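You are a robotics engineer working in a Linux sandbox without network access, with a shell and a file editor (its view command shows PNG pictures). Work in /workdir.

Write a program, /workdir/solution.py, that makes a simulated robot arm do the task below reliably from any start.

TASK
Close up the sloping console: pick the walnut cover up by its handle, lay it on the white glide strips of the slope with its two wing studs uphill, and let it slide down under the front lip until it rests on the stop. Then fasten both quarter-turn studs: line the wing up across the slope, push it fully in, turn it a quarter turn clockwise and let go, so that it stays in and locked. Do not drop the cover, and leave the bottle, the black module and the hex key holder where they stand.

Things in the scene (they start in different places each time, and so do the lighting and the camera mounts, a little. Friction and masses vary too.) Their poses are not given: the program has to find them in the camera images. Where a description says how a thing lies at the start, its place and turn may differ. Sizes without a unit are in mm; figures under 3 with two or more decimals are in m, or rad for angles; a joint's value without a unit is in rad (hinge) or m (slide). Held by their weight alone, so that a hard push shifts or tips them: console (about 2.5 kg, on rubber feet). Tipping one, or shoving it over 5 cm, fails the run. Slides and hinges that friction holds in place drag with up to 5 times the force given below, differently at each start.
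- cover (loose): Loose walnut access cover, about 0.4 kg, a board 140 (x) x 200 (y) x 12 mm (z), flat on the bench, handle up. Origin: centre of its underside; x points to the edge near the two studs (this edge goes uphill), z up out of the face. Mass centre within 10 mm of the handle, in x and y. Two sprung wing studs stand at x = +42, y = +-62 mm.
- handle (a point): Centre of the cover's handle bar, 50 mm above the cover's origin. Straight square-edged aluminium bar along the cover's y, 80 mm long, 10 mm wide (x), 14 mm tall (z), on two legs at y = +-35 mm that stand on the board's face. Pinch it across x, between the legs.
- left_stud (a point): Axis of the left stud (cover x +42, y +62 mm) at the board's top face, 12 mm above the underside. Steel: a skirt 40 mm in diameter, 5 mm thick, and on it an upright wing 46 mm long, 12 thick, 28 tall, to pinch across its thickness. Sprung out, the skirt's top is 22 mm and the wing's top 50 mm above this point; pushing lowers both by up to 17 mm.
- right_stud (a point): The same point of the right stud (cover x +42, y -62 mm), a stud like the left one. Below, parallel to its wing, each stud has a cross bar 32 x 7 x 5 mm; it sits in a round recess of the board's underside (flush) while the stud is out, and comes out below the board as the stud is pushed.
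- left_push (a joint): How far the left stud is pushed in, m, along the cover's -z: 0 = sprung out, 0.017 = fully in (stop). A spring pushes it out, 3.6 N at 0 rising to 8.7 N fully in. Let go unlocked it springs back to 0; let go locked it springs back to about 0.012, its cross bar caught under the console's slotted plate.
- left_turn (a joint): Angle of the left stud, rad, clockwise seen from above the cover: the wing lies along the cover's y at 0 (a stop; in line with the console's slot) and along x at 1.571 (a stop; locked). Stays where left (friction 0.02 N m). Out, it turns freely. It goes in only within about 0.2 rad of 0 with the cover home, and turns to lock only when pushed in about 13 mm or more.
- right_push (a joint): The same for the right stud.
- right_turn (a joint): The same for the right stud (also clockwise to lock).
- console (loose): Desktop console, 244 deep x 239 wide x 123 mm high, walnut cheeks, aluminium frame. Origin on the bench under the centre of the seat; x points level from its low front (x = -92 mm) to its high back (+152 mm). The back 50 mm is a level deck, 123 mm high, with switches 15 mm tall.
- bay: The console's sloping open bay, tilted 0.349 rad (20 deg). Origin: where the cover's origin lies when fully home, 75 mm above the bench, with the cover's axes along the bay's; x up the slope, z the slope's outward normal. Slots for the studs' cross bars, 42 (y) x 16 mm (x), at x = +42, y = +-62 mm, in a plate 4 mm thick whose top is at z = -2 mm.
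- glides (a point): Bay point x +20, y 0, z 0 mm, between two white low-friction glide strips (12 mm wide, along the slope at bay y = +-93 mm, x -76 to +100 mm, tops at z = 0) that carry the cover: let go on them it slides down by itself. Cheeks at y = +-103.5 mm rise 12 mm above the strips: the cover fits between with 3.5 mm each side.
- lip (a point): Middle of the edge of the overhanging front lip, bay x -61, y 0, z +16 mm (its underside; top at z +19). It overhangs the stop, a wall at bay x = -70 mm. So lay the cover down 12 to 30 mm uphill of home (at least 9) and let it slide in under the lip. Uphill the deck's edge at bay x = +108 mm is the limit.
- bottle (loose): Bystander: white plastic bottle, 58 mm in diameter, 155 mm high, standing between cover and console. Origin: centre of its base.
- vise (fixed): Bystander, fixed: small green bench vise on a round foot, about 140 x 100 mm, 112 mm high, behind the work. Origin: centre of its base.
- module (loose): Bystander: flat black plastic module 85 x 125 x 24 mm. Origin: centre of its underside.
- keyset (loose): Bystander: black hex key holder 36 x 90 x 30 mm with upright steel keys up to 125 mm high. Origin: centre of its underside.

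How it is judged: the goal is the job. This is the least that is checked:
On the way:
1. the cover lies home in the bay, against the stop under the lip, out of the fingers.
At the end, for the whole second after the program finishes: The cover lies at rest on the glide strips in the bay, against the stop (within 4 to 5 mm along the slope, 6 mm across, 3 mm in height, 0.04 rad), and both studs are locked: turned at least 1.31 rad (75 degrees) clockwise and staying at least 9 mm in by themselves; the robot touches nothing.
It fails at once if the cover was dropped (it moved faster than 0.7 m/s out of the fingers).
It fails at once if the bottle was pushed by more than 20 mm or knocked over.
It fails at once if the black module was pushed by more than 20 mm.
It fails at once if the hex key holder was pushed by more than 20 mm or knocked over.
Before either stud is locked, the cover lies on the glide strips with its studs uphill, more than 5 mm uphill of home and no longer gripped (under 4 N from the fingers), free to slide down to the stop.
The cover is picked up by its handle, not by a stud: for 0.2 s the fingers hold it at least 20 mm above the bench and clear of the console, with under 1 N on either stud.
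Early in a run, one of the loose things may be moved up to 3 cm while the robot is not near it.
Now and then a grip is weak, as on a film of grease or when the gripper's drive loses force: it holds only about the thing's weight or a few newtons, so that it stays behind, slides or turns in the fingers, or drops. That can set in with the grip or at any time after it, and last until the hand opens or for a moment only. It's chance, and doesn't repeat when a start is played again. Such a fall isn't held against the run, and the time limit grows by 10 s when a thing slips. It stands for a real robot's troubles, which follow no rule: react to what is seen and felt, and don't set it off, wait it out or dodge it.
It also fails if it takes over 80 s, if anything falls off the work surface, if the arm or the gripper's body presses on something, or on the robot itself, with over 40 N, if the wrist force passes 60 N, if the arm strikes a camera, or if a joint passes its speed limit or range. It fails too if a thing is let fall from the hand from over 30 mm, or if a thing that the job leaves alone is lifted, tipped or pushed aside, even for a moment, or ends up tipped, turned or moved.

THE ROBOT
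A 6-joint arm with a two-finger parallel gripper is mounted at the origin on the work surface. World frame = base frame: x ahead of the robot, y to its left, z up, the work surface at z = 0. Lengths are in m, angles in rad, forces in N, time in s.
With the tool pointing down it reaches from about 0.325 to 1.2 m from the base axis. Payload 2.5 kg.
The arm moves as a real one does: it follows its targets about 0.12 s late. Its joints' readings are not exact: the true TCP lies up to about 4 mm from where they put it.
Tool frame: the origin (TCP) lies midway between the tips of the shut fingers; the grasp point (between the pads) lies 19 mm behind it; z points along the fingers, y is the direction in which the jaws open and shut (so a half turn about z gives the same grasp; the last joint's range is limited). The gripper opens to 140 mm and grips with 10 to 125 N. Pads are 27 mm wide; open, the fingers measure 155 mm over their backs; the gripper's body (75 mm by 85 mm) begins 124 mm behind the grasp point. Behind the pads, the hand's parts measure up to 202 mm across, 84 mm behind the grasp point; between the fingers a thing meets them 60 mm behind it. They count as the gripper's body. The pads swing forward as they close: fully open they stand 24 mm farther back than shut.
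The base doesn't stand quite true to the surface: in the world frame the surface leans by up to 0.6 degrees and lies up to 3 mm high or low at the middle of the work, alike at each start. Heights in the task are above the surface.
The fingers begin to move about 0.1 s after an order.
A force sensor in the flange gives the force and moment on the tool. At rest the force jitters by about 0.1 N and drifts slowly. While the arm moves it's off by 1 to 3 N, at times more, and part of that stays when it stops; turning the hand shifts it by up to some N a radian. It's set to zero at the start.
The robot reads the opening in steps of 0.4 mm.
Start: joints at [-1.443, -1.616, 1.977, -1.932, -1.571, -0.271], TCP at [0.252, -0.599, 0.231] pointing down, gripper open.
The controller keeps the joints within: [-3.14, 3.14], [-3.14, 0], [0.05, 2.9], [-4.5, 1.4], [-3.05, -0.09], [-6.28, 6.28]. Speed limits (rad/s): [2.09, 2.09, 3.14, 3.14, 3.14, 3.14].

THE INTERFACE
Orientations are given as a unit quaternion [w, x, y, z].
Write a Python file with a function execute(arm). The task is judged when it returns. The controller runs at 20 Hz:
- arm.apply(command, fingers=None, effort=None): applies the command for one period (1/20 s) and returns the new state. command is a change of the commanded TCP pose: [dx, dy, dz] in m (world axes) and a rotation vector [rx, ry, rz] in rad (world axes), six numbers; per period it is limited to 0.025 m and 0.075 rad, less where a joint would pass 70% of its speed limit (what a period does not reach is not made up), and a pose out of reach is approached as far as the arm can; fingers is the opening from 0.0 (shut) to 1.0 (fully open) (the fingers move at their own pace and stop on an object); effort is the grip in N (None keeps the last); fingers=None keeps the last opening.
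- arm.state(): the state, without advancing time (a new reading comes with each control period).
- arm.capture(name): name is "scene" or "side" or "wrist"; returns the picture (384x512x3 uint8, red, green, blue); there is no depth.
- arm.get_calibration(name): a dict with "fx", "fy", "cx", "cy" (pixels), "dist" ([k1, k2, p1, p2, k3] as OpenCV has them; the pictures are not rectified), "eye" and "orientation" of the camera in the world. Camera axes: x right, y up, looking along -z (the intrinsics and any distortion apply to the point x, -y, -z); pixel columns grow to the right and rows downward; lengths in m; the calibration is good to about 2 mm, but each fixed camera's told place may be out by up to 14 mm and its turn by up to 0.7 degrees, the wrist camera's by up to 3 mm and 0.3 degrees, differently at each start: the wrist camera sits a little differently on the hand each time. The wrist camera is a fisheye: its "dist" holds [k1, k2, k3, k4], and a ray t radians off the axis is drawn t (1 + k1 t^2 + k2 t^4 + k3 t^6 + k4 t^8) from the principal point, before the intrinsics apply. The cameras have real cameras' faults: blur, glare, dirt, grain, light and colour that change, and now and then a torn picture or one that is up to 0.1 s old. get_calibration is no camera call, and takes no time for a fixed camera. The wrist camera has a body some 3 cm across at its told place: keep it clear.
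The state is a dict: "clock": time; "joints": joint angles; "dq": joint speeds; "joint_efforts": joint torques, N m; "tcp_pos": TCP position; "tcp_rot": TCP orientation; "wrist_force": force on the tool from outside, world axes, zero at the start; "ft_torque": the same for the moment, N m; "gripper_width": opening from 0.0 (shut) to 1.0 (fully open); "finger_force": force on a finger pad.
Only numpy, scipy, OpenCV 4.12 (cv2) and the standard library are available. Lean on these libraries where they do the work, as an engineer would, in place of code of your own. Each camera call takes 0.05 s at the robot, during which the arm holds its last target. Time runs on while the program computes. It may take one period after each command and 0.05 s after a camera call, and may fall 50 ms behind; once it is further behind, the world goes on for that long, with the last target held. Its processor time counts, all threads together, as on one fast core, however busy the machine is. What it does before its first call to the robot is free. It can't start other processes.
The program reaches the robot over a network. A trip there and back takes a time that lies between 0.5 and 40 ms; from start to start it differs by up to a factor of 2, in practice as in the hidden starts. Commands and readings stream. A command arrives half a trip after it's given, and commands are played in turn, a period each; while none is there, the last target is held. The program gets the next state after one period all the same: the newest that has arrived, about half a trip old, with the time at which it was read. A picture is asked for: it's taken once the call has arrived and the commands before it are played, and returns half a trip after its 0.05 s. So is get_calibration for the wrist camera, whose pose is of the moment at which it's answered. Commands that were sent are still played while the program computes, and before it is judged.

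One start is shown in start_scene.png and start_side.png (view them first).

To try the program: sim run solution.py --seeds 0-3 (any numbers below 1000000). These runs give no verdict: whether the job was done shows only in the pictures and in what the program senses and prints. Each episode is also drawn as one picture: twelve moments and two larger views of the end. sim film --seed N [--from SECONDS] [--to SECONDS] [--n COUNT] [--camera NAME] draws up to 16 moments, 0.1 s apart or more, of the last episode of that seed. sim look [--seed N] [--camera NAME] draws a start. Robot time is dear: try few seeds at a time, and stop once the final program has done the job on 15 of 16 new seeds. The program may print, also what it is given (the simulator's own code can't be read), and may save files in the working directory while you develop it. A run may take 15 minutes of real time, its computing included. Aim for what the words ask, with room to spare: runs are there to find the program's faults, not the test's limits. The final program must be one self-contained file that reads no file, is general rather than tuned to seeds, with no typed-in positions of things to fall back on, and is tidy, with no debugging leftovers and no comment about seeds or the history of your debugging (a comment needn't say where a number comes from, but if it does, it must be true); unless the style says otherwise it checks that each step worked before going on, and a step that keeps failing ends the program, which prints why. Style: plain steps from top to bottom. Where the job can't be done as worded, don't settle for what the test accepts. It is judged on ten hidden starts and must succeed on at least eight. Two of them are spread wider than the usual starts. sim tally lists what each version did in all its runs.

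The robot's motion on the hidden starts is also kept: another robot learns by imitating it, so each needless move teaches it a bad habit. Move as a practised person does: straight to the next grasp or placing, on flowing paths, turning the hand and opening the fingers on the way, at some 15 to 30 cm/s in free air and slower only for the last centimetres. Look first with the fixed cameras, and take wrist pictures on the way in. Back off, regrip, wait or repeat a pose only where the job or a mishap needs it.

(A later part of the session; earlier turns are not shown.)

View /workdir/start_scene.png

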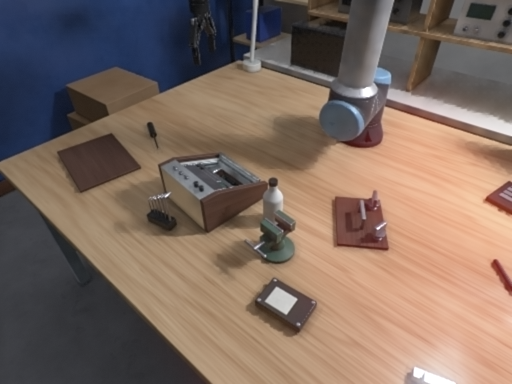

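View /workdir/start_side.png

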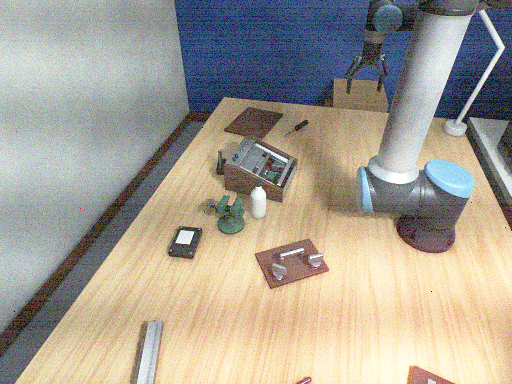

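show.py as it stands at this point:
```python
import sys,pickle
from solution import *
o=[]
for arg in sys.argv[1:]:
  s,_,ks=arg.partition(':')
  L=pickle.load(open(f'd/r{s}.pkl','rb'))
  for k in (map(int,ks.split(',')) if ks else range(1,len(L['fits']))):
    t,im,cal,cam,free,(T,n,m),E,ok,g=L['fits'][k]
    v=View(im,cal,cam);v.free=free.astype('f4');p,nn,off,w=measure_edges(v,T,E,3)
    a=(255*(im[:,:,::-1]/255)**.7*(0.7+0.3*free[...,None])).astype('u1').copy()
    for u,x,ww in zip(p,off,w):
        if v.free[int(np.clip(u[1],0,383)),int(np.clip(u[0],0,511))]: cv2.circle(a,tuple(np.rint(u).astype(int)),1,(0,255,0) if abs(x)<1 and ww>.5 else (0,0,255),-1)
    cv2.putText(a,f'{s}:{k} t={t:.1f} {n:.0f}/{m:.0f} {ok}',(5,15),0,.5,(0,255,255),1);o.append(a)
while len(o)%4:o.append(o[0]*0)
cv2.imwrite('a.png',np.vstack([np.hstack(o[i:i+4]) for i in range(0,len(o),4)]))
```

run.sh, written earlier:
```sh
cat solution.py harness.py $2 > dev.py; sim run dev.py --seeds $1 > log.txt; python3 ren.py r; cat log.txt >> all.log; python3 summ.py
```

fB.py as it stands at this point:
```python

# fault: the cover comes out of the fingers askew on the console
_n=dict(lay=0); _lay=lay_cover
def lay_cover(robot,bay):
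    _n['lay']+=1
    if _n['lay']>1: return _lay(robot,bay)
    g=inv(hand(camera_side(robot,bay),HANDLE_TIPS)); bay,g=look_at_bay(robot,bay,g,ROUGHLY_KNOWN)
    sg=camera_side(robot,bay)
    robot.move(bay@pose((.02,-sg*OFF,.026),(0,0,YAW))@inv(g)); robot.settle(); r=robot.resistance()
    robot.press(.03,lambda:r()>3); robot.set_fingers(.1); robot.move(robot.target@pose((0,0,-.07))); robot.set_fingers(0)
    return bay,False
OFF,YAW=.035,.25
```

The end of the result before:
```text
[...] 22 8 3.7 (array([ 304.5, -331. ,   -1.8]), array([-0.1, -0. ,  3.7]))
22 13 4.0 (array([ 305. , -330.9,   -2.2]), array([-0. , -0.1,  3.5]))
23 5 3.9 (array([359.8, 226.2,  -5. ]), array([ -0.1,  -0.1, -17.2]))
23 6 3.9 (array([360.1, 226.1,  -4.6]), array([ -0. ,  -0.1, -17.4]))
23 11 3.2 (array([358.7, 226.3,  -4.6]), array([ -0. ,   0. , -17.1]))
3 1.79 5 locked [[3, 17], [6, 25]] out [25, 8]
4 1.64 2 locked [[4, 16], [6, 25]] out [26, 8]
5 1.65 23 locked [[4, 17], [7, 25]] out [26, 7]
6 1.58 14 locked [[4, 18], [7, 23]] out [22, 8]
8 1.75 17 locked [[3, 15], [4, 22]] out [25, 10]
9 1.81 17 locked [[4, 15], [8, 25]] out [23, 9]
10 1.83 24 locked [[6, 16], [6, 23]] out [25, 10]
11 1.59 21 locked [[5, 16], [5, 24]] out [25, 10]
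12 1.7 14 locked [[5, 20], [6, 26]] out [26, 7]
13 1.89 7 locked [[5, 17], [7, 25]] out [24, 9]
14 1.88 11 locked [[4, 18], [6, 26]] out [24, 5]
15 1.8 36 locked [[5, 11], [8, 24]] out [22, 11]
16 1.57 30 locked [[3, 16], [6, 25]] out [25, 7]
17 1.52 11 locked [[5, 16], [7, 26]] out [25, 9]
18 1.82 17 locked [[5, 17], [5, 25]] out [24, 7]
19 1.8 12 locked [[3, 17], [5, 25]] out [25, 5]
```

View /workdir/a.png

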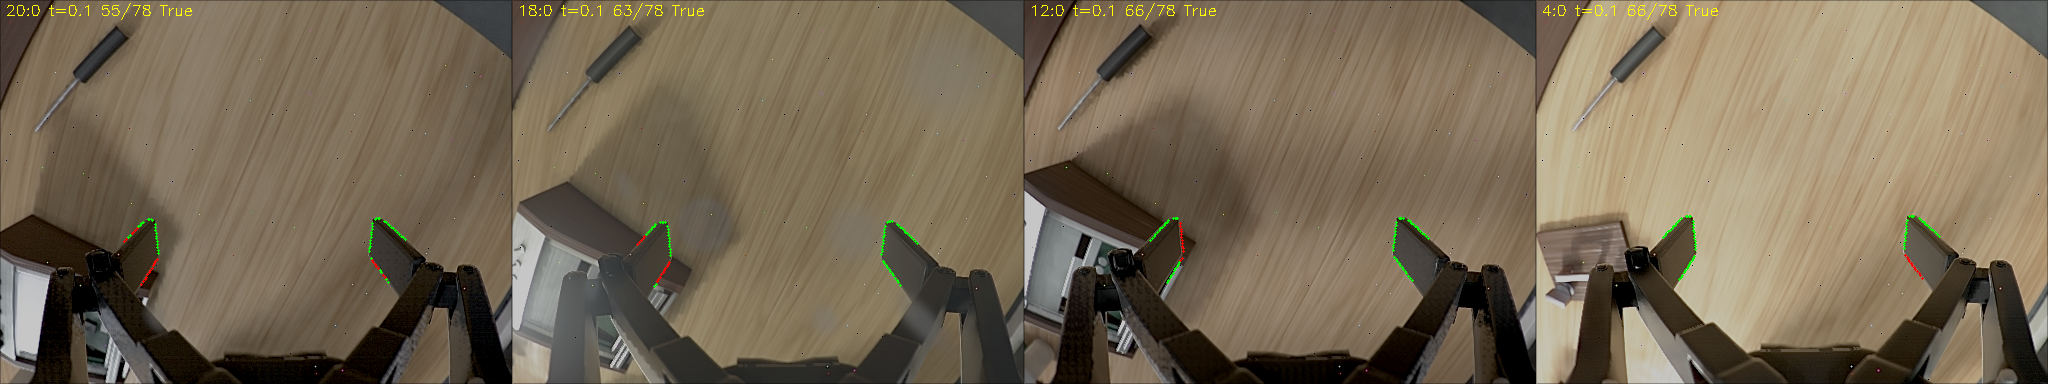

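```bash
cd /workdir; sed 's/OFF,YAW=.035,.25/OFF,YAW=.0,.0/' fB.py > fC.py; cat >> fC.py <<'E'
_h=is_home; _n['h']=0
def is_home(b,c):
    _n['h']+=1
    return _h(b,c) and _n['h']>1
E
sed 's/OFF,YAW=.035,.25/OFF,YAW=.009,.0/' fB.py > fD.py; bash run.sh 24 fC.py; bash run.sh 25-26 fD.py;  bash run.sh 27 fA.py; python3 show.py 25:5,6,7,8 26:5,6,7,8
```

View /workdir/a.png

```text
seed 24: ran (34.23 s, 0.65 s of it while the program computed)  {'wrist_N': 19.76, 'joint_speed': 0.5}
   fits 61/78 86/144 86/144 165/223 95/109 109/128 109/128 97/110 109/128 100/110 55/61 74/124 87/114 88/103
   search_bench [' 2.17)', ' 1.94)', ' 1.15)']   press ['23.9', '17.2', '17.2']   wing_angle ['0.54', '0.58', '1.52', '1.5']   stud_push ['0.0', '0.012', '0.012']
   bay [0.1,0.3,0.],[0.,0.,-0.003]|[0.1,0.2,0.],[0.,0.,-0.002]|[0.1,0.8,-0.],[0.,0.,0.002]|[0.7,-0.7,0.],[0.,0.,0.]
    The cover was missed, lost or badly laid; looking for it.
    The cover has stuck on the strips; nudging it down.
    Done: the cover is home and both studs are locked.
seed 25: ran (34.88 s, 1.12 s of it while the program computed)  {'wrist_N': 23.36, 'joint_speed': 0.55}
   fits 78/78 135/162 136/163 154/224 136/142 86/128 112/156 112/156 161/219 109/123 151/220 85/97 66/78 83/94 88/121 104/114 57/100 118/119
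   search_bench [' 2.31)', ' 1.59)', ' 1.12)']   press ['15.8', '4.9', '17.2', '17.2']   wing_angle ['0.5', '0.46', '1.5', '1.52']   stud_push ['0.0', '0.012', '0.012']
   bay [0.3,0.5,0.],[0.,0.,0.002]|[-0.2,-3.3,0.],[0.,0.,-0.006]|[0.3,-3.,0.],[0.,-0.,-0.004]
    The cover was missed, lost or badly laid; looking for it.
    Done: the cover is home and both studs are locked.
seed 26: ran (34.54 s, 1.01 s of it while the program computed)  {'wrist_N': 23.18, 'joint_speed': 0.56}
   fits 78/78 138/163 138/163 191/223 138/138 100/128 123/150 120/150 182/223 116/126 182/224 83/97 93/128 112/112 64/72 109/128 94/123 76/104
   search_bench [' 1.92)', ' 1.59)', ' 1.08)']   press ['17.3', '4.6', '17.2', '17.1']   wing_angle ['0.14', '0.56', '1.52', '1.52']   stud_push ['0.0', '0.012', '0.012']
   bay [-1.,1.,0.],[0.,-0.,0.002]|[-0.6,-3.,-0.],[0.,0.,0.009]|[0.2,-2.5,0.],[0.,0.,0.008]
    The cover was missed, lost or badly laid; looking for it.
    Done: the cover is home and both studs are locked.
seed 27: ran (45.67 s, 2.62 s of it while the program computed)  {'wrist_N': 25.15, 'joint_speed': 0.51}
   fits 71/78 101/181 97/181 6/18REJECT 128/204 84/149 84/149 167/220 131/142 163/220 95/96 103/128 87/111 101/128 91/118 103/128 89/111 61/73 93/115 60/72 83/99 60/73 91/114 93/128 89/111 92/123 105/138
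   search_bench [' 1.74)', ' 1.68)', ' 1.59)']   press ['8.7', '3.1', '17.1', '17.1', '5.2', '5.1']   wing_angle ['0.46', '0.66', '0.1', '0.58', '0.8', '0.8', '1.52', '1.52', '1.54']   stud_push ['0.0', '0.0', '0.0', '0.012', '0.012', '0.012', '0.012', '0.012', '0.012']
   bay [-0.2,0.2,0.],[-0.,-0.,0.002]|[-0.,0.1,0.],[-0.,-0.,-0.]|[-0.1,0.1,0.],[-0.,-0.,0.001]|[-0.1,-2.9,-0.],[0.,0.,0.005]|[0.1,-2.9,0.],[-0.,0.,0.006]|[-0.1,-3.1,-0.],[0.,0.,0.006]|[-0.2,-2.7,0.],[-0.,-0.,0.002]|[-0.1,-2.5,-0.],[-0.,0.,0.001]
    The cover was missed, lost or badly laid; looking for it.
    The left stud is not locked; trying again.
    The left stud is not locked; trying again.
    The right stud is not locked; trying again.
    Done: the cover is home and both studs are locked.
```

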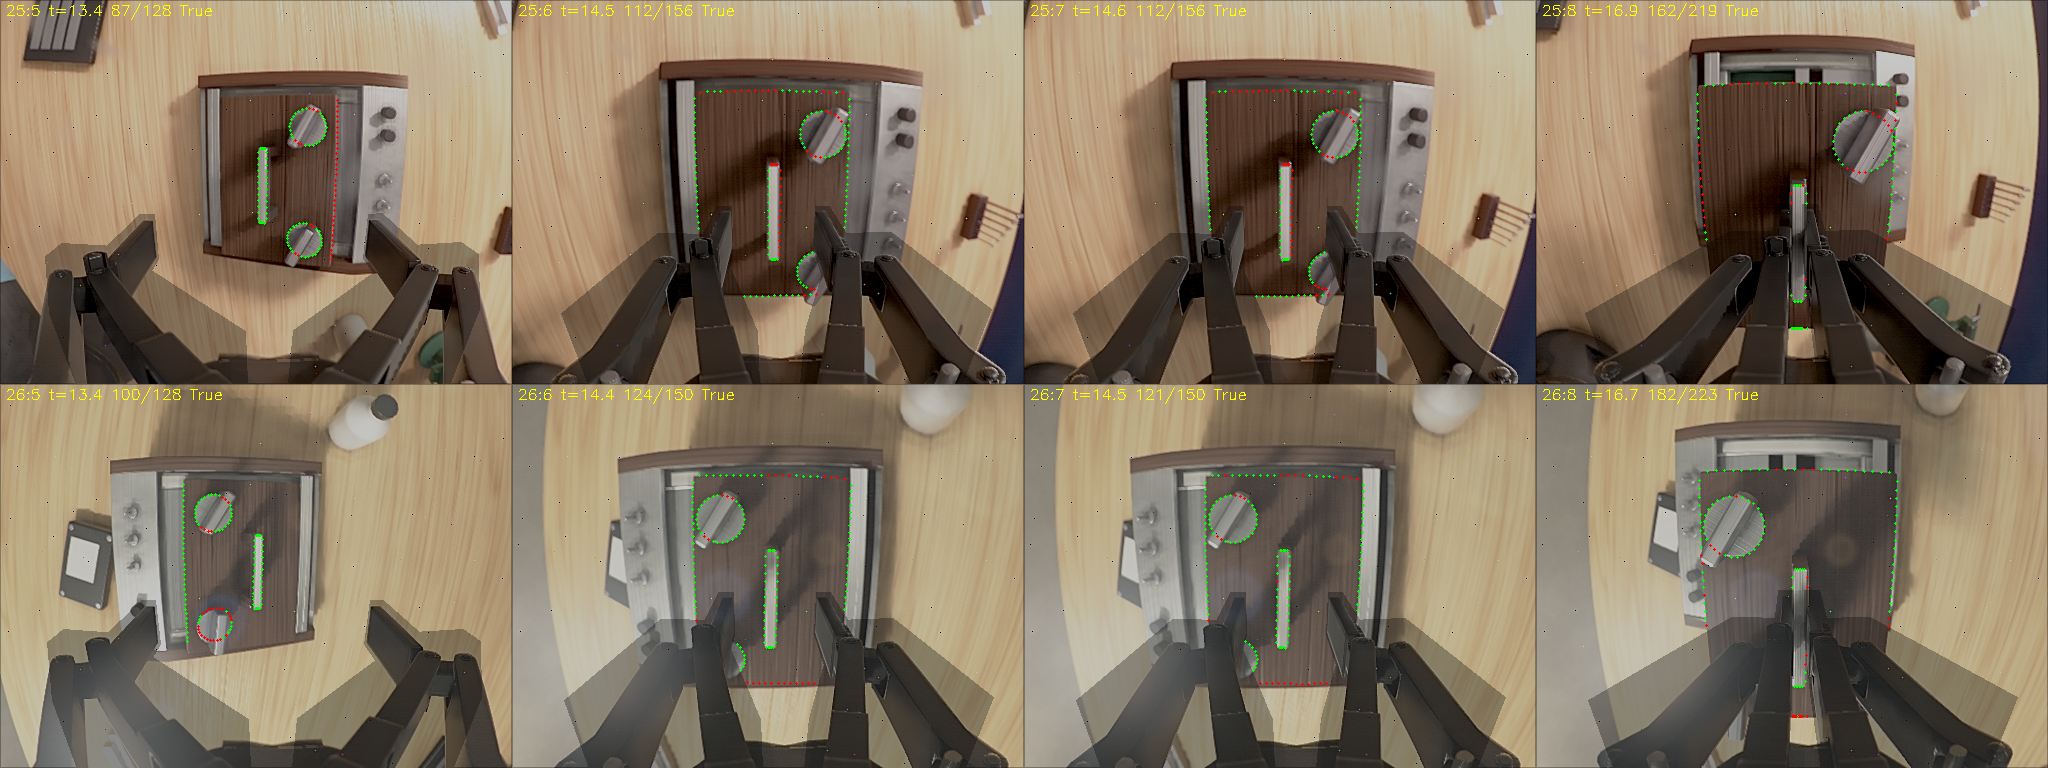

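```bash
cd /workdir; python3 show.py 27:1,5 24:1 9:1; grep -A6 "^seed 27" log.txt; python3 - <<'E'
import cv2
a=cv2.imread('a.png');cv2.imwrite('a.png',cv2.resize(cv2.hconcat([a[40:340,i*512+120:i*512+420] for i in range(4)]),None,fx=1.7,fy=1.7,interpolation=2))
E
cat solution.py | sed -n '1,45p;330,900p'
```

View /workdir/a.png

```text
seed 27: ran (45.67 s, 2.62 s of it while the program computed)
  peaks (forces smoothed over 0.04 s; joint_speed as a share of its limit): {'wrist_N': 25.15, 'joint_speed': 0.51}
  printed:
      fit t=0.1 71/78  [ 250.2 -600.3  230.8] [180.    0.  -67.1]
    > search_bench t=0.3 (array([ 0.466, -0.304]), -5, 1.74)
    > search_bench t=0.4 (array([0.602, 0.136]), 82, 1.68)
      fit t=4.2 101/181  [622.7 102.4  -3.9] [-0.1  0.1 86.9]
--
seed 27 drawn, picture: /workdir/pics/film_59_27.png
1 run
"""Lay the walnut cover into the sloping console and lock its two quarter-turn studs.

The fixed cameras find the cover and the console roughly, by colour. The wrist camera then fits
their edges to about a millimetre. Poses are 4x4 matrices in m; model drawings are in mm.
"""
import cv2
import numpy as np
from numpy.linalg import inv, norm
from scipy.ndimage import maximum_filter
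from scipy.spatial.transform import Rotation
from scipy.special import expit

cv2.setNumThreads(1)

MM = 1e-3
PERIOD = 0.05
QUARTER = np.pi / 2
FULL_OPENING = 140 * MM
CLEAR_OPENING = 58 * MM     # clears a stud, and lets the handle slide home between the fingers
HANDLE_GRIP, WING_GRIP = 60, 30
HANDLE_WIDTH, WING_WIDTH = 10 * MM, 12 * MM
HANDLE_TIPS = 22 * MM       # fingertips above the cover's underside when holding the handle
WING_TIPS = 36.5 * MM       # the same when holding a wing: just above the skirt
HOVER_TIPS = 86 * MM        # the same when looking from just above the wings
TRAVEL_TIPS = 200 * MM      # fingertips, or the held cover, above everything on the bench
LAY_UPHILL = 20 * MM
STUD_TRAVEL, STUD_CAUGHT = 17 * MM, 12 * MM
STOP_MARGIN = 0.04          # a wing is turned to this short of its stops
STUDS = {"left": (42 * MM, 62 * MM, 0), "right": (42 * MM, -62 * MM, 0)}
TRIES = 4

# How far a fit may stray from its guess: along x, y, z (m) and about them (rad).
ROUGHLY_KNOWN = (0.01, 0.01, 0.004, 0.003, 0.003, 0.05)
LYING_ANYHOW = (0.02, 0.02, 0.03, 0.2, 0.2, 0.1)
HEIGHT_KNOWN = (0.005, 0.005, 0.0001, 0.0005, 0.0005, 0.02)


class Failure(Exception):
    """A step that cannot be completed."""


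# ---------------------------------------------------------------- geometry

def pose(position=(0, 0, 0), rotvec=(0, 0, 0)):
    T = np.eye(4)
        jacobian = ((moved - pixels) * normals).sum(2).T / MM
        errors = offsets
        for _ in range(4):
            weighted = jacobian.T * weights / (1 + (4 * errors / reach) ** 2) ** 2
            step = np.linalg.solve(weighted @ jacobian + np.diag(prior), weighted @ offsets - prior * change)
            errors = offsets - jacobian @ step
        change = change + step
        frame = guess @ pose(change[:3], change[3:])
    return frame, weights[abs(errors) < 1].sum(), sample(view.free, pixels[None]).sum()


def fit(view, guesses, model, shifts, spread, keep=4, share=0.45, reaches=(6, 4, 3, 3), loyalty=1.0):
    """Try every guess at every shift, refine the most promising, and return the best pose.

    `model(eye)` gives the edges. The first guess is also refined unshifted, and another pose must
    beat it by the factor `loyalty`. Returns None if under `share` of the edges in sight are found.
    """
    smooth = cv2.GaussianBlur(np.log(view.grey + 15), (0, 0), 2)
    fall = [-cv2.Sobel(smooth, cv2.CV_32F, dx, 1 - dx) * view.free / 8 for dx in (1, 0)]
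    candidates = []
    for guess in guesses:
        edges = model(view.eye_in(guess))[::3]
        normals = edges_in_picture(view, guess, edges)[2]
        pixels = view.project(transform(guess, edges[:, 0]) + (shifts @ guess[:3, :3].T)[:, None])
        du, dv = sample(fall[0], pixels), sample(fall[1], pixels)
        scores = ((du * normals[:, 0] + dv * normals[:, 1]) / (np.sqrt(du * du + dv * dv) + 0.03)).sum(1)
        candidates.append((scores.max(), guess @ pose(shifts[scores.argmax()])))
    candidates.sort(key=lambda candidate: -candidate[0])
    starts = [guesses[0]] + [start for _, start in candidates[:keep]]
    fits = [refine(view, start, model(view.eye_in(start)), spread, reaches) for start in starts]
    best = max(fits, key=lambda result: result[1])
    frame, agreeing, in_sight = best if best[1] > loyalty * fits[0][1] else fits[0]
    return frame if agreeing > max(24, share * in_sight) else None


def agreement(view, frame, edges):
    """How many of the edge points are found where this pose puts them."""
    return refine(view, frame, edges, [0.0002] * 3 + [1e-5] * 3, (3, 3))[1]


def turned(frame, axis, degrees):
    return [frame @ pose(rotvec=np.radians(angle) * np.array(axis)) for angle in degrees]


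def square(reach, step=4):
    """Shifts in the xy plane, up to `reach` mm each way."""
    along = np.arange(-reach, reach + 1, step)
    return grid(along, along, [0])


def wing_angle(view, cover, stud, push=0.0):
    """The clockwise turn of a stud: the direction in which its wing's top shows long straight edges."""
    angles = np.arange(-0.1, QUARTER + 0.11, 0.02)
    patch = grid(np.arange(-8, 8.1, 0.5), np.arange(-20, 21, 2), [61 - push / MM])
    scores = []
    for angle in angles:
        pixels = view.project(transform(cover @ pose(stud, (0, 0, -angle)), patch)).reshape(33, -1, 2)
        slopes = np.diff(sample(view.grey, pixels), axis=0)
        scores.append(((np.sign(slopes) * np.sqrt(abs(slopes))).mean(1) ** 2).sum())
    return float(np.clip(angles[np.argmax(scores)], 0, QUARTER))


def stud_push(view, cover, stud, believed):
    """How far a stud is in, sprung out or caught under the plate: as believed, unless its skirt says otherwise."""
    other = STUD_CAUGHT - believed
    for_believed, for_other = (agreement(view, cover, skirt_edges(stud, push)) for push in (believed, other))
    return other if for_other > for_believed + 3 else believed


# ---------------------------------------------------------------- the arm

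def azimuth(T):
    return np.arctan2(T[1, 3], T[0, 3])


def plan_spin(start, goal, last_joint):
    """The turn about the vertical from start to goal that is shortest for the last joint, and
    where that joint ends up. A quarter turn of its range is kept free for the studs."""
    swing = azimuth(goal) - azimuth(start)
    travel = wrap(swing - heading(goal) + heading(start))
    travel += 2 * np.pi * (int(last_joint + travel < -5.8) - int(last_joint + travel > 4.2))
    return swing - travel, last_joint + travel


class Robot:
    """Smooth motions, the gripper and the wrist camera."""

    SPEED, NEAR_SPEED, CREEP_SPEED, TURN_SPEED = 0.3, 0.05, 0.0075, 1.4

    def __init__(self, arm):
        self.arm = arm
        self.state = arm.state()
        self.target = self.tool
        self.lens = arm.get_calibration("wrist")
        self.mount = inv(self.tool) @ told_pose(self.lens)

    @property
    def tool(self):
        return pose_from_quat(self.state["tcp_pos"], self.state["tcp_rot"])

    @property
    def opening(self):
        return self.state["gripper_width"] * FULL_OPENING

    @property
    def force(self):
        return np.array(self.state["wrist_force"])

    def step(self, target=None, opening=None, effort=None):
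        """One control period, with a new target pose or the last one held."""
        target = self.target if target is None else target
        command = np.r_[target[:3, 3] - self.target[:3, 3], rotvec(target[:3, :3] @ self.target[:3, :3].T)]
        self.state = self.arm.apply(command, None if opening is None else opening / FULL_OPENING, effort)
        self.target = target

    def move(self, goal, via=(), spin=None, turn_span=(0, 1), speed=SPEED, slow_over=0.0, opening=None, stop=None):
        """Flow past the via points to the goal, turning the hand over the given part of the path
        and slowing down for the last `slow_over` metres. Returns False if `stop()` cut it short."""
        start = self.target
        corners = np.array([start[:3, 3], *via, goal[:3, 3]])
        marks = np.r_[0, np.cumsum(norm(np.diff(corners, axis=0), axis=1) + 1e-7)]
        along = np.linspace(0, marks[-1], 400)
        if spin is None:
            spin = wrap(heading(goal) - heading(start))
        tilt = rotvec(inv(start) @ pose(rotvec=(0, 0, -spin)) @ goal)
        share = np.interp(along / marks[-1], turn_span, (0, 1))
        path = np.stack([np.interp(along, marks, axis) for axis in corners.T] + [share], 1)

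        # Run at the limit of whichever is slower, travel or turn; a filter adds ramps and rounds corners.
        speeds = np.interp(marks[-1] - along[1:], [slow_over, slow_over + 0.02],
                           [self.NEAR_SPEED if slow_over else speed, speed])
        angles = np.diff(share) * norm(start[:3, :3] @ tilt + (0, 0, spin))
        clock = np.r_[0, np.cumsum(np.maximum(along[1] / speeds, angles / self.TURN_SPEED))]
        ticks = np.linspace(0, clock[-1], int(np.ceil(clock[-1] / PERIOD)) + 1)
        ramp = np.hanning(int(np.clip(36 * speed, 6, 11)))[1:-1]
        strides = [np.convolve(np.diff(np.interp(ticks, clock, axis)), ramp / ramp.sum()) for axis in path.T]
        for *position, k in path[0] + np.cumsum(strides, 1).T:
            target = pose(rotvec=(0, 0, k * spin)) @ start @ pose(rotvec=k * tilt)
            target[:3, 3] = position
            self.step(target, opening)
            if stop is not None and stop():
                self.yield_to_contact()
                return False
        return True

    def yield_to_contact(self, ease=0.0):
        """Take the target back to where the lagging arm is, and by `ease` more, so it does not push on."""
        ahead = (inv(self.tool) @ self.target)[2, 3]
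        self.step(self.target @ pose((0, 0, -np.clip(ahead, 0, 0.02) - ease)))

    def press(self, reach, stop, brisk=(), ease=0.0):
        """Creep up to `reach` along the fingers until `stop()`, faster between the `brisk` depths.

        Returns how deep the fingers were when it came, or None.
        """
        start, depth = self.target, 0.0
        while depth < reach:
            boost = np.clip(min(depth - brisk[0], brisk[1] - depth) / (2 * MM), 0, 1) if brisk else 0
            depth += self.CREEP_SPEED * (1 + 3 * boost) * PERIOD
            self.step(start @ pose((0, 0, depth)))
            if stop():
                reached = (inv(start) @ self.tool)[2, 3]
                self.yield_to_contact(ease)
                return reached
        return None

    def resistance(self):
        """A gauge of how hard something pushes back along the fingers, counted from now."""
        zero, axis = self.force, self.target[:3, 2]
        return lambda: (zero - self.force) @ axis

    def holds(self, width):
        """Whether the fingers are shut on something this wide. The pads give a little."""
        return -4 * MM < self.opening - width < 3 * MM

    def settle(self):
        """Wait until the arm has come to rest."""
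        for _ in range(10):
            if abs(self.state["dq"]).max() < 0.02 and distance(self.tool, self.target) < 1.5 * MM:
                return
            self.step()
        if distance(self.tool, self.target) > 2 * MM:      # the controller has clipped a command
            self.target = self.tool

    def set_fingers(self, opening, effort=None):
        """Open or close the fingers and wait until they have arrived or stopped on something."""
        widths = []
        while len(widths) < 40:
            self.step(opening=opening, effort=effort)
            widths.append(self.opening)
            if abs(widths[-1] - opening) < 2 * MM or (len(widths) > 5 and np.ptp(widths[-3:]) < 0.5 * MM):
                break

    def look(self, mask=True):
        """A wrist picture from the arm at rest."""
        self.settle()
        image = self.arm.capture("wrist")
        self.state = self.arm.state()
        view = View(image, self.lens, self.tool @ self.mount)
        if mask:
            view.hide_gripper(self.tool, self.opening)
        return view


# ---------------------------------------------------------------- the steps of the job

def calibrate_wrist_camera(robot):
    """Find how the camera really sits on the hand from where it sees the open fingers."""
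    for _ in range(TRIES):
        view = robot.look(mask=False)
        fingers = fit(view, [robot.tool], lambda eye: finger_edges(), square(5, 1), [0.003] * 6)
        if fingers is not None:
            robot.mount = inv(fingers) @ view.camera
            return
    print("The fingers do not stand out in the wrist picture; using the camera's told place.")


def look_over_bench(arm):
    """The views of the fixed cameras, each with its material maps."""
    views = [View(arm.capture(name), arm.get_calibration(name)) for name in ("scene", "side")]
    return [(view, material_maps(view)) for view in views]


def spot_cover(sights, bay):
    """The rough pose of the cover on the bench, and whether it stands out clearly."""
    cover, score = search_bench(sights, cover_marks(), np.radians(np.arange(-180, 180, 7.5)),
                                away_from=transform(bay, (0.03, 0, 0)))
    return cover, score > 1.35


def survey(robot):
    """Rough poses of the bay and the cover."""
    for _ in range(TRIES):
        sights = look_over_bench(robot.arm)
        console, score = search_bench(sights, console_marks(), np.radians(np.arange(-70, 71, 5)))
        if score > 1.4:
            bay = console @ BAY
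            cover, clear = spot_cover(sights, bay)
            return bay, cover if clear else search_from_above(robot, [cover[:3, 3], bay[:3, 3] * (1, -1, 1)], bay)
    raise Failure("the fixed cameras do not show the console")


def camera_side(robot, frame):
    """The side of the cover or bay, +1 or -1, that the wrist camera is on."""
    return 1 if robot.target[:3, 0] @ frame[:3, 1] > 0 else -1


def overhead(robot, goal, height):
    """Via points that lead to the goal at no less than this height, and not too close to the base."""
    up, over = (np.r_[T[:2, 3], max(height, T[2, 3])] for T in (robot.target, goal))
    middle = (up + over) / 2
    lack = min(0.42, norm(up[:2]), norm(over[:2])) - norm(middle[:2])
    outwards = [middle + lack * np.r_[middle[:2], 0] / norm(middle[:2])] if lack > 0.02 else []
    return [up, *outwards, over]


def fit_seated_cover(view, bay, pushes=(0.0, 0.0), share=0.4):
    """The pose of the cover if it lies in the bay, on the strips or with one edge on a cheek."""
    on_a_cheek = [bay @ pose((0, s * 8 * MM, 6 * MM), (s * 0.06, 0, 0)) for s in (-1, 1)]
    return fit(view, turned(bay, (0, 0, 1), [0, -2, 2]) + on_a_cheek, lambda eye: cover_edges(eye, pushes, seated=True),
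               grid(np.arange(-4, 34, 2), np.arange(-4, 5, 2), [0]), HEIGHT_KNOWN, share=share, loyalty=1.2)


def fit_stray_cover(view, place, bay):
    """The pose of a face-up cover about this place: in the bay, flat on the bench, or leaning on something."""
    def every_way(support):
        return turned(support, (0, 0, 1), range(0, 360, 6))

    cover = fit_seated_cover(view, bay, share=0.6)
    if cover is None:
        cover = fit(view, every_way(pose((*place[:2], 0))), cover_edges, square(216, 6), ROUGHLY_KNOWN,
                    keep=10, share=0.6, reaches=(8, 6, 4, 3, 3))
    if cover is None:
        guesses = every_way(pose((*place[:2], 0.025))) + every_way(bay @ pose((0, 0, 0.012)))
        rough = fit(view, guesses, cover_edges, square(150, 6), LYING_ANYHOW,
                    keep=30, share=0.25, reaches=(16, 12, 8, 6, 4, 3))
        if rough is not None:
            leans = grid([0, -200, 200], [0, -200, 200], [0])
            guesses = [rough @ pose((0, 0, z), lean) for z in (0, -0.02, 0.02) for lean in leans]
            cover = fit(view, guesses, cover_edges, square(24, 3), LYING_ANYHOW,
                        keep=27, share=0.55, reaches=(8, 6, 4, 3, 3))
    return cover if cover is not None and cover[2, 2] > np.cos(0.65) else None


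def search_from_above(robot, places, bay):
    """Look down on one place after another until the cover is found."""
    for place in places:
        place = place[:2] * max(1, 0.38 / norm(place[:2]))
        above = pose((*place, 0.25), (0, 0, heading(robot.target))) @ pose(rotvec=(np.pi, 0, 0))
        robot.move(above, overhead(robot, above, TRAVEL_TIPS), opening=FULL_OPENING)
        robot.set_fingers(FULL_OPENING)
        cover = fit_stray_cover(robot.look(), place, bay)
        if cover is not None:
            return cover
    raise Failure("the cover is not to be seen lying face up")


def find_lost_cover(robot, bay):
    """Search where the fixed cameras show it, below the hand, and where it would slide off the console."""
    robot.settle()
    cover, clear = spot_cover(look_over_bench(robot.arm), bay)
    below = robot.target[:3, 3]
    places = [below, transform(bay, (-0.15, 0, 0)), below - 0.15 * robot.target[:3, 0]]
    return search_from_above(robot, [cover[:3, 3], *places] if clear else places, bay)


def approach_cover(robot, cover, bay):
    """Go just above the cover, with the camera on the side that needs the least turning."""
    def plan(side):
        above = cover @ hand(side, HOVER_TIPS)
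        joint = robot.state["joints"][5]
        spin, at_cover = plan_spin(robot.target, above, joint)
        at_bay = plan_spin(above, bay @ hand(side, 0), at_cover)[1]
        return abs(at_cover - joint) + abs(at_bay - at_cover), above, spin

    _, above, spin = min(map(plan, (1, -1)), key=lambda option: option[0])
    robot.move(above, overhead(robot, above, TRAVEL_TIPS)[1:], spin, turn_span=(0, 0.9), opening=CLEAR_OPENING)


def look_at_cover(robot, cover):
    """The cover's exact pose, if two pictures in a row agree on it; they do not while it is being moved."""
    spread = ROUGHLY_KNOWN if cover[2, 2] > 0.999 else (0.01, 0.01, 0.005, 0.05, 0.05, 0.05)
    guesses = turned(cover, (0, 0, 1), np.add.outer([0, 180], sorted(range(-15, 16, 3), key=abs)).ravel())
    for _ in range(TRIES):
        first = fit(robot.look(), guesses, cover_edges, square(56), spread)
        if first is not None:
            second = fit(robot.look(), [first], cover_edges, square(8, 2), spread, keep=1, loyalty=1.1)
            if second is not None and distance(first, second) < 1.5 * MM:
                return second
    return None


def grip_handle(robot, cover):
    """From just above the cover, pinch its handle. Returns the cover's pose once it is held firmly, or None."""
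    for _ in range(TRIES):
        cover = look_at_cover(robot, cover)
        if cover is None:
            break
        side = camera_side(robot, cover)
        resistance = robot.resistance()
        if robot.move(cover @ hand(side, HANDLE_TIPS), [transform(cover, (0, 0, HOVER_TIPS - 8 * MM))],
                      turn_span=(0, 0.4), speed=0.14, opening=44 * MM, stop=lambda: resistance() > 10):
            robot.set_fingers(0, HANDLE_GRIP)
            if robot.holds(HANDLE_WIDTH) and robot.state["finger_force"] > HANDLE_GRIP / 3:
                return cover
        print("The handle is not held firmly; gripping again.")
        robot.set_fingers(CLEAR_OPENING)
        robot.move(cover @ hand(side, HOVER_TIPS), speed=0.2)
    return None


def carry_cover(robot, cover, bay):
    """Lift the cover over the bystanders and bring it above the bay; returns whether it came along."""
    side = camera_side(robot, cover)
    # Stop a little to one side, so that the camera sees past the cover into the bay.
    goal = bay @ pose((LAY_UPHILL, -side * 0.045, 0.125)) @ hand(side, HANDLE_TIPS)
    via = overhead(robot, goal, TRAVEL_TIPS + HANDLE_TIPS)[:-1]
    rise = via[0][2] - robot.target[2, 3]
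    spin = plan_spin(robot.target, goal, robot.state["joints"][5])[0]
    return robot.move(goal, via, spin, turn_span=(rise / (rise + norm(goal[:3, 3] - via[0]) + MM), 1),
                      stop=lambda: not robot.holds(HANDLE_WIDTH))


def cover_in_hand(robot, view, grasp):
    """The cover's pose in the tool frame: as it was, unless the picture shows that it has slipped.

    The board's outline is easily confused with the console's edges, so skirt and handle decide.
    """
    held, fittings = robot.tool @ grasp, fitting_edges()
    pivot = pose((0, 0, 50 * MM))
    guesses = [g @ inv(pivot) for g in turned(held @ pivot, (1, 0, 0), sorted(range(-28, 29, 4), key=abs))]
    slides = grid([0], np.arange(-15, 16, 3), np.arange(-36, 10, 3))
    far = -camera_side(robot, held)
    far_edge = edge((-5, 100 * far, 12), (5, 100 * far, 12), (0, -far, 0), 0.8)    # shows between the fingers
    edges = np.vstack([cover_edges(view.eye_in(held)), fittings, fittings, far_edge])
    found = fit(view, guesses, lambda eye: edges, slides, [0.001, 0.003, 0.004, 0.04, 0.001, 0.002], keep=10, share=0.4)
    if found is not None and agreement(view, found, fittings) > 1.5 * agreement(view, held, fittings) + 2:
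        return inv(robot.tool) @ found
    return grasp


def look_at_bay(robot, bay, grasp, spread):
    """With the cover in hand, fit the exact pose of the bay and check the grasp."""
    guesses = turned(bay, BAY[2, :3], sorted(range(-14, 15, 2), key=abs))
    for _ in range(TRIES):
        view = robot.look()
        if not robot.holds(HANDLE_WIDTH):
            return bay, grasp
        grasp = cover_in_hand(robot, view, grasp)
        view.hide_cover(robot.tool @ grasp)
        found = fit(view, guesses, lambda eye: bay_edges(), square(56) @ BAY[:3, :3], spread, share=0.55, loyalty=1.1)
        if found is not None:
            return found, grasp
    raise Failure("the wrist camera does not find the bay beside the held cover")


def lay_cover(robot, bay):
    """Lower the cover onto the glide strips, uphill of the lip, and let go of it.

    Returns the bay's exact pose and whether the cover was laid down rather than lost.
    """
    def holding_at(height):
        return bay @ pose((LAY_UPHILL, 0, height)) @ inv(grasp)

    def blocked_or_lost():
        return resistance() > 8 or not robot.holds(HANDLE_WIDTH)

    as_gripped = inv(hand(camera_side(robot, bay), HANDLE_TIPS))
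    bay, grasp = look_at_bay(robot, bay, as_gripped, ROUGHLY_KNOWN)
    for _ in range(TRIES + 2):
        resistance = robot.resistance()
        if robot.holds(HANDLE_WIDTH):
            robot.move(holding_at(0.032), speed=0.18, stop=blocked_or_lost)
        aimed = holding_at(0)
        bay, grasp = look_at_bay(robot, bay, grasp, HEIGHT_KNOWN)
        if not robot.holds(HANDLE_WIDTH):
            return bay, False
        if distance(aimed, holding_at(0)) > 6 * MM:        # console or cover has shifted: aim anew
            continue
        resistance = robot.resistance()
        gap = 0.0065 if distance(grasp, as_gripped) < 3 * MM else 0.015      # a slipped cover is less surely placed
        if robot.move(holding_at(gap), [holding_at(0.024)[:3, 3]], turn_span=(0, 0.4), speed=0.06,
                      stop=blocked_or_lost):
            robot.press(2.5 * gap, lambda: resistance() > 3)
        if not robot.holds(HANDLE_WIDTH):
            return bay, False
        if (inv(bay) @ robot.target @ grasp)[2, 3] > 4 * MM:   # stopped early: on a cheek, or slipped?
            bay, grasp = look_at_bay(robot, bay, grasp, HEIGHT_KNOWN)
        x, y, z = (inv(bay) @ robot.target @ grasp)[:3, 3]
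        if 10 * MM < x < 32 * MM and abs(y) < 4 * MM and z < 8 * MM:
            robot.set_fingers(CLEAR_OPENING)
            # Touch and sight each give the height of the strips to a millimetre or two.
            return bay @ pose((0, 0, np.clip(z / 2, -1.5 * MM, 1.5 * MM))), True
    raise Failure("the cover does not come down on the glide strips")


def look_into_bay(robot, bay, pushes=(0.0, 0.0)):
    """Fit the cover lying in the bay, and the bay anew: returns the view, the bay, and the cover or None."""
    for _ in range(TRIES):
        view = robot.look()
        cover = fit_seated_cover(view, bay, pushes)
        if cover is not None:
            around = View(view.image, view.calibration, view.camera)
            around.hide_gripper(robot.tool, robot.opening)
            around.hide_cover(cover)
            found = fit(around, [bay], lambda eye: bay_edges(), square(6, 2), HEIGHT_KNOWN, keep=1, loyalty=1.1)
            return view, bay if found is None else found, cover
    return view, bay, None


def on_strips(bay, cover, uphill=0.04):
    """Whether the cover lies between the cheeks, studs uphill, within `uphill` of the stop."""
    offset = inv(bay) @ cover
    return (abs(offset[:3, 3]) < (uphill, 6 * MM, 3 * MM)).all() and abs(heading(offset)) < 0.06


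def is_home(bay, cover):
    return on_strips(bay, cover, 3.5 * MM) and abs(heading(inv(bay) @ cover)) < 0.04


def hover_over_stud(robot, bay, side, stud):
    """Rise clear of handle and wings and go above a stud, turned so that the camera sees the board."""
    x, y, z = transform(inv(bay), robot.target[:3, 3])
    up = transform(bay, (x, y, max(z, HOVER_TIPS + 4 * MM)))
    goal = bay @ pose(stud) @ hand(side, HOVER_TIPS, 0.5)
    rise = norm(up - robot.target[:3, 3])
    robot.move(goal, [up], turn_span=(0.8 * rise / (rise + norm(goal[:3, 3] - up) + MM), 1), speed=0.2,
               opening=CLEAR_OPENING)


def nudge_home(robot, bay, side, cover):
    """Push a cover that has stuck on the strips down to the stop, with a finger behind its handle."""
    robot.move(cover @ hand(side, 0.042), [transform(cover, (0, 0, HOVER_TIPS))], turn_span=(0, 0.5), speed=0.15)
    robot.settle()
    zero = robot.force
    robot.move(bay @ pose(((HANDLE_WIDTH - CLEAR_OPENING) / 2 + MM, 0, 0)) @ hand(side, 0.042), speed=0.02,
               stop=lambda: norm(robot.force - zero) > 8)


def bring_cover(robot, bay, cover):
    """Pick the cover up and lay it on the strips. Returns the bay's pose and whether that worked."""
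    approach_cover(robot, cover, bay)
    cover = grip_handle(robot, cover)
    if cover is None or not carry_cover(robot, cover, bay):
        return bay, False
    return lay_cover(robot, bay)


def install_cover(robot, bay, cover):
    """Get the cover home in the bay. Ends above the left stud.

    Returns the last view, the poses of bay and cover, and the side that the camera is on.
    """
    for _ in range(TRIES):
        bay, laid = (bay, True) if on_strips(bay, cover) else bring_cover(robot, bay, cover)
        side = camera_side(robot, bay)
        for _ in range(TRIES if laid else 0):
            hover_over_stud(robot, bay, side, STUDS["left"])
            view, bay, cover = look_into_bay(robot, bay)
            if cover is None or not on_strips(bay, cover):
                break
            if is_home(bay, cover):
                return view, bay, cover, side
            print("The cover has stuck on the strips; nudging it down.")
            nudge_home(robot, bay, side, cover)
        print("The cover was missed, lost or badly laid; looking for it.")
        cover = find_lost_cover(robot, bay)
    raise Failure("the cover could not be laid into the bay")


def lock_stud(robot, view, cover, side, stud, push):
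    """Pinch the wing, line it up with the slot, push it fully in, turn it a quarter and let go.

    A stud that is already caught under the plate needs no lining up. Returns whether all felt right.
    """
    def holding(height, turn):
        return cover @ pose(stud) @ hand(side, height, turn)

    angle = wing_angle(view, cover, stud, push)
    resistance = robot.resistance()
    done = robot.move(holding(WING_TIPS, angle), [holding(HOVER_TIPS - 0.015, 0)[:3, 3]], turn_span=(0, 0.5),
                      speed=0.15, slow_over=0.004, opening=30 * MM, stop=lambda: resistance() > 10)
    if done:
        robot.set_fingers(0, WING_GRIP)
        done = robot.holds(WING_WIDTH)
    if done and push == 0:
        robot.move(holding(WING_TIPS, STOP_MARGIN))
    if done:
        # Slowly where the cross bar enters the slot and where the stud meets its stop.
        depth = robot.press(STUD_TRAVEL + 4 * MM, lambda: resistance() > 13,
                            brisk=(4.5 * MM, 14 * MM) if push == 0 else (), ease=0.7 * MM)
        done = depth is not None and depth > (STUD_TRAVEL - push) / 2
    if done:
        height = (inv(cover) @ robot.target)[2, 3]
        done = robot.move(holding(height, QUARTER - STOP_MARGIN), stop=lambda: robot.opening > WING_WIDTH + 8 * MM)
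    robot.set_fingers(max(24 * MM, robot.opening))
    return done


def fasten_studs(robot, view, bay, cover, side):
    """Lock both studs, starting above the left one, and check them from above."""
    def look():
        seen = look_into_bay(robot, bay, pushes.values())
        if seen[2] is None:
            raise Failure("the wrist camera no longer finds the cover in the bay")
        return seen

    pushes = dict.fromkeys(STUDS, 0.0)
    loose = list(STUDS)
    for attempt in range(2 * TRIES):
        name = loose.pop(0)
        if attempt > 0:
            hover_over_stud(robot, bay, side, STUDS[name])
            view, bay, cover = look()
            pushes[name] = stud_push(view, cover, STUDS[name], pushes[name])
        turned_fully = lock_stud(robot, view, cover, side, STUDS[name], pushes[name])
        if turned_fully:
            pushes[name] = STUD_CAUGHT
            if loose:
                continue

        # After the last stud both are in sight; after a mishap only the one below the hand.
        robot.move(robot.target @ pose((0, 0, (inv(bay) @ robot.target)[2, 3] - HOVER_TIPS)), speed=0.2,
                   opening=CLEAR_OPENING)
        view, bay, cover = look()
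        for checked in STUDS if turned_fully else [name]:
            pushes[checked] = stud_push(view, cover, STUDS[checked], pushes[checked])
            if pushes[checked] == 0 or wing_angle(view, cover, STUDS[checked], STUD_CAUGHT) < 1.38:
                print(f"The {checked} stud is not locked; trying again.")
                loose.insert(0, checked)
        if not loose:
```

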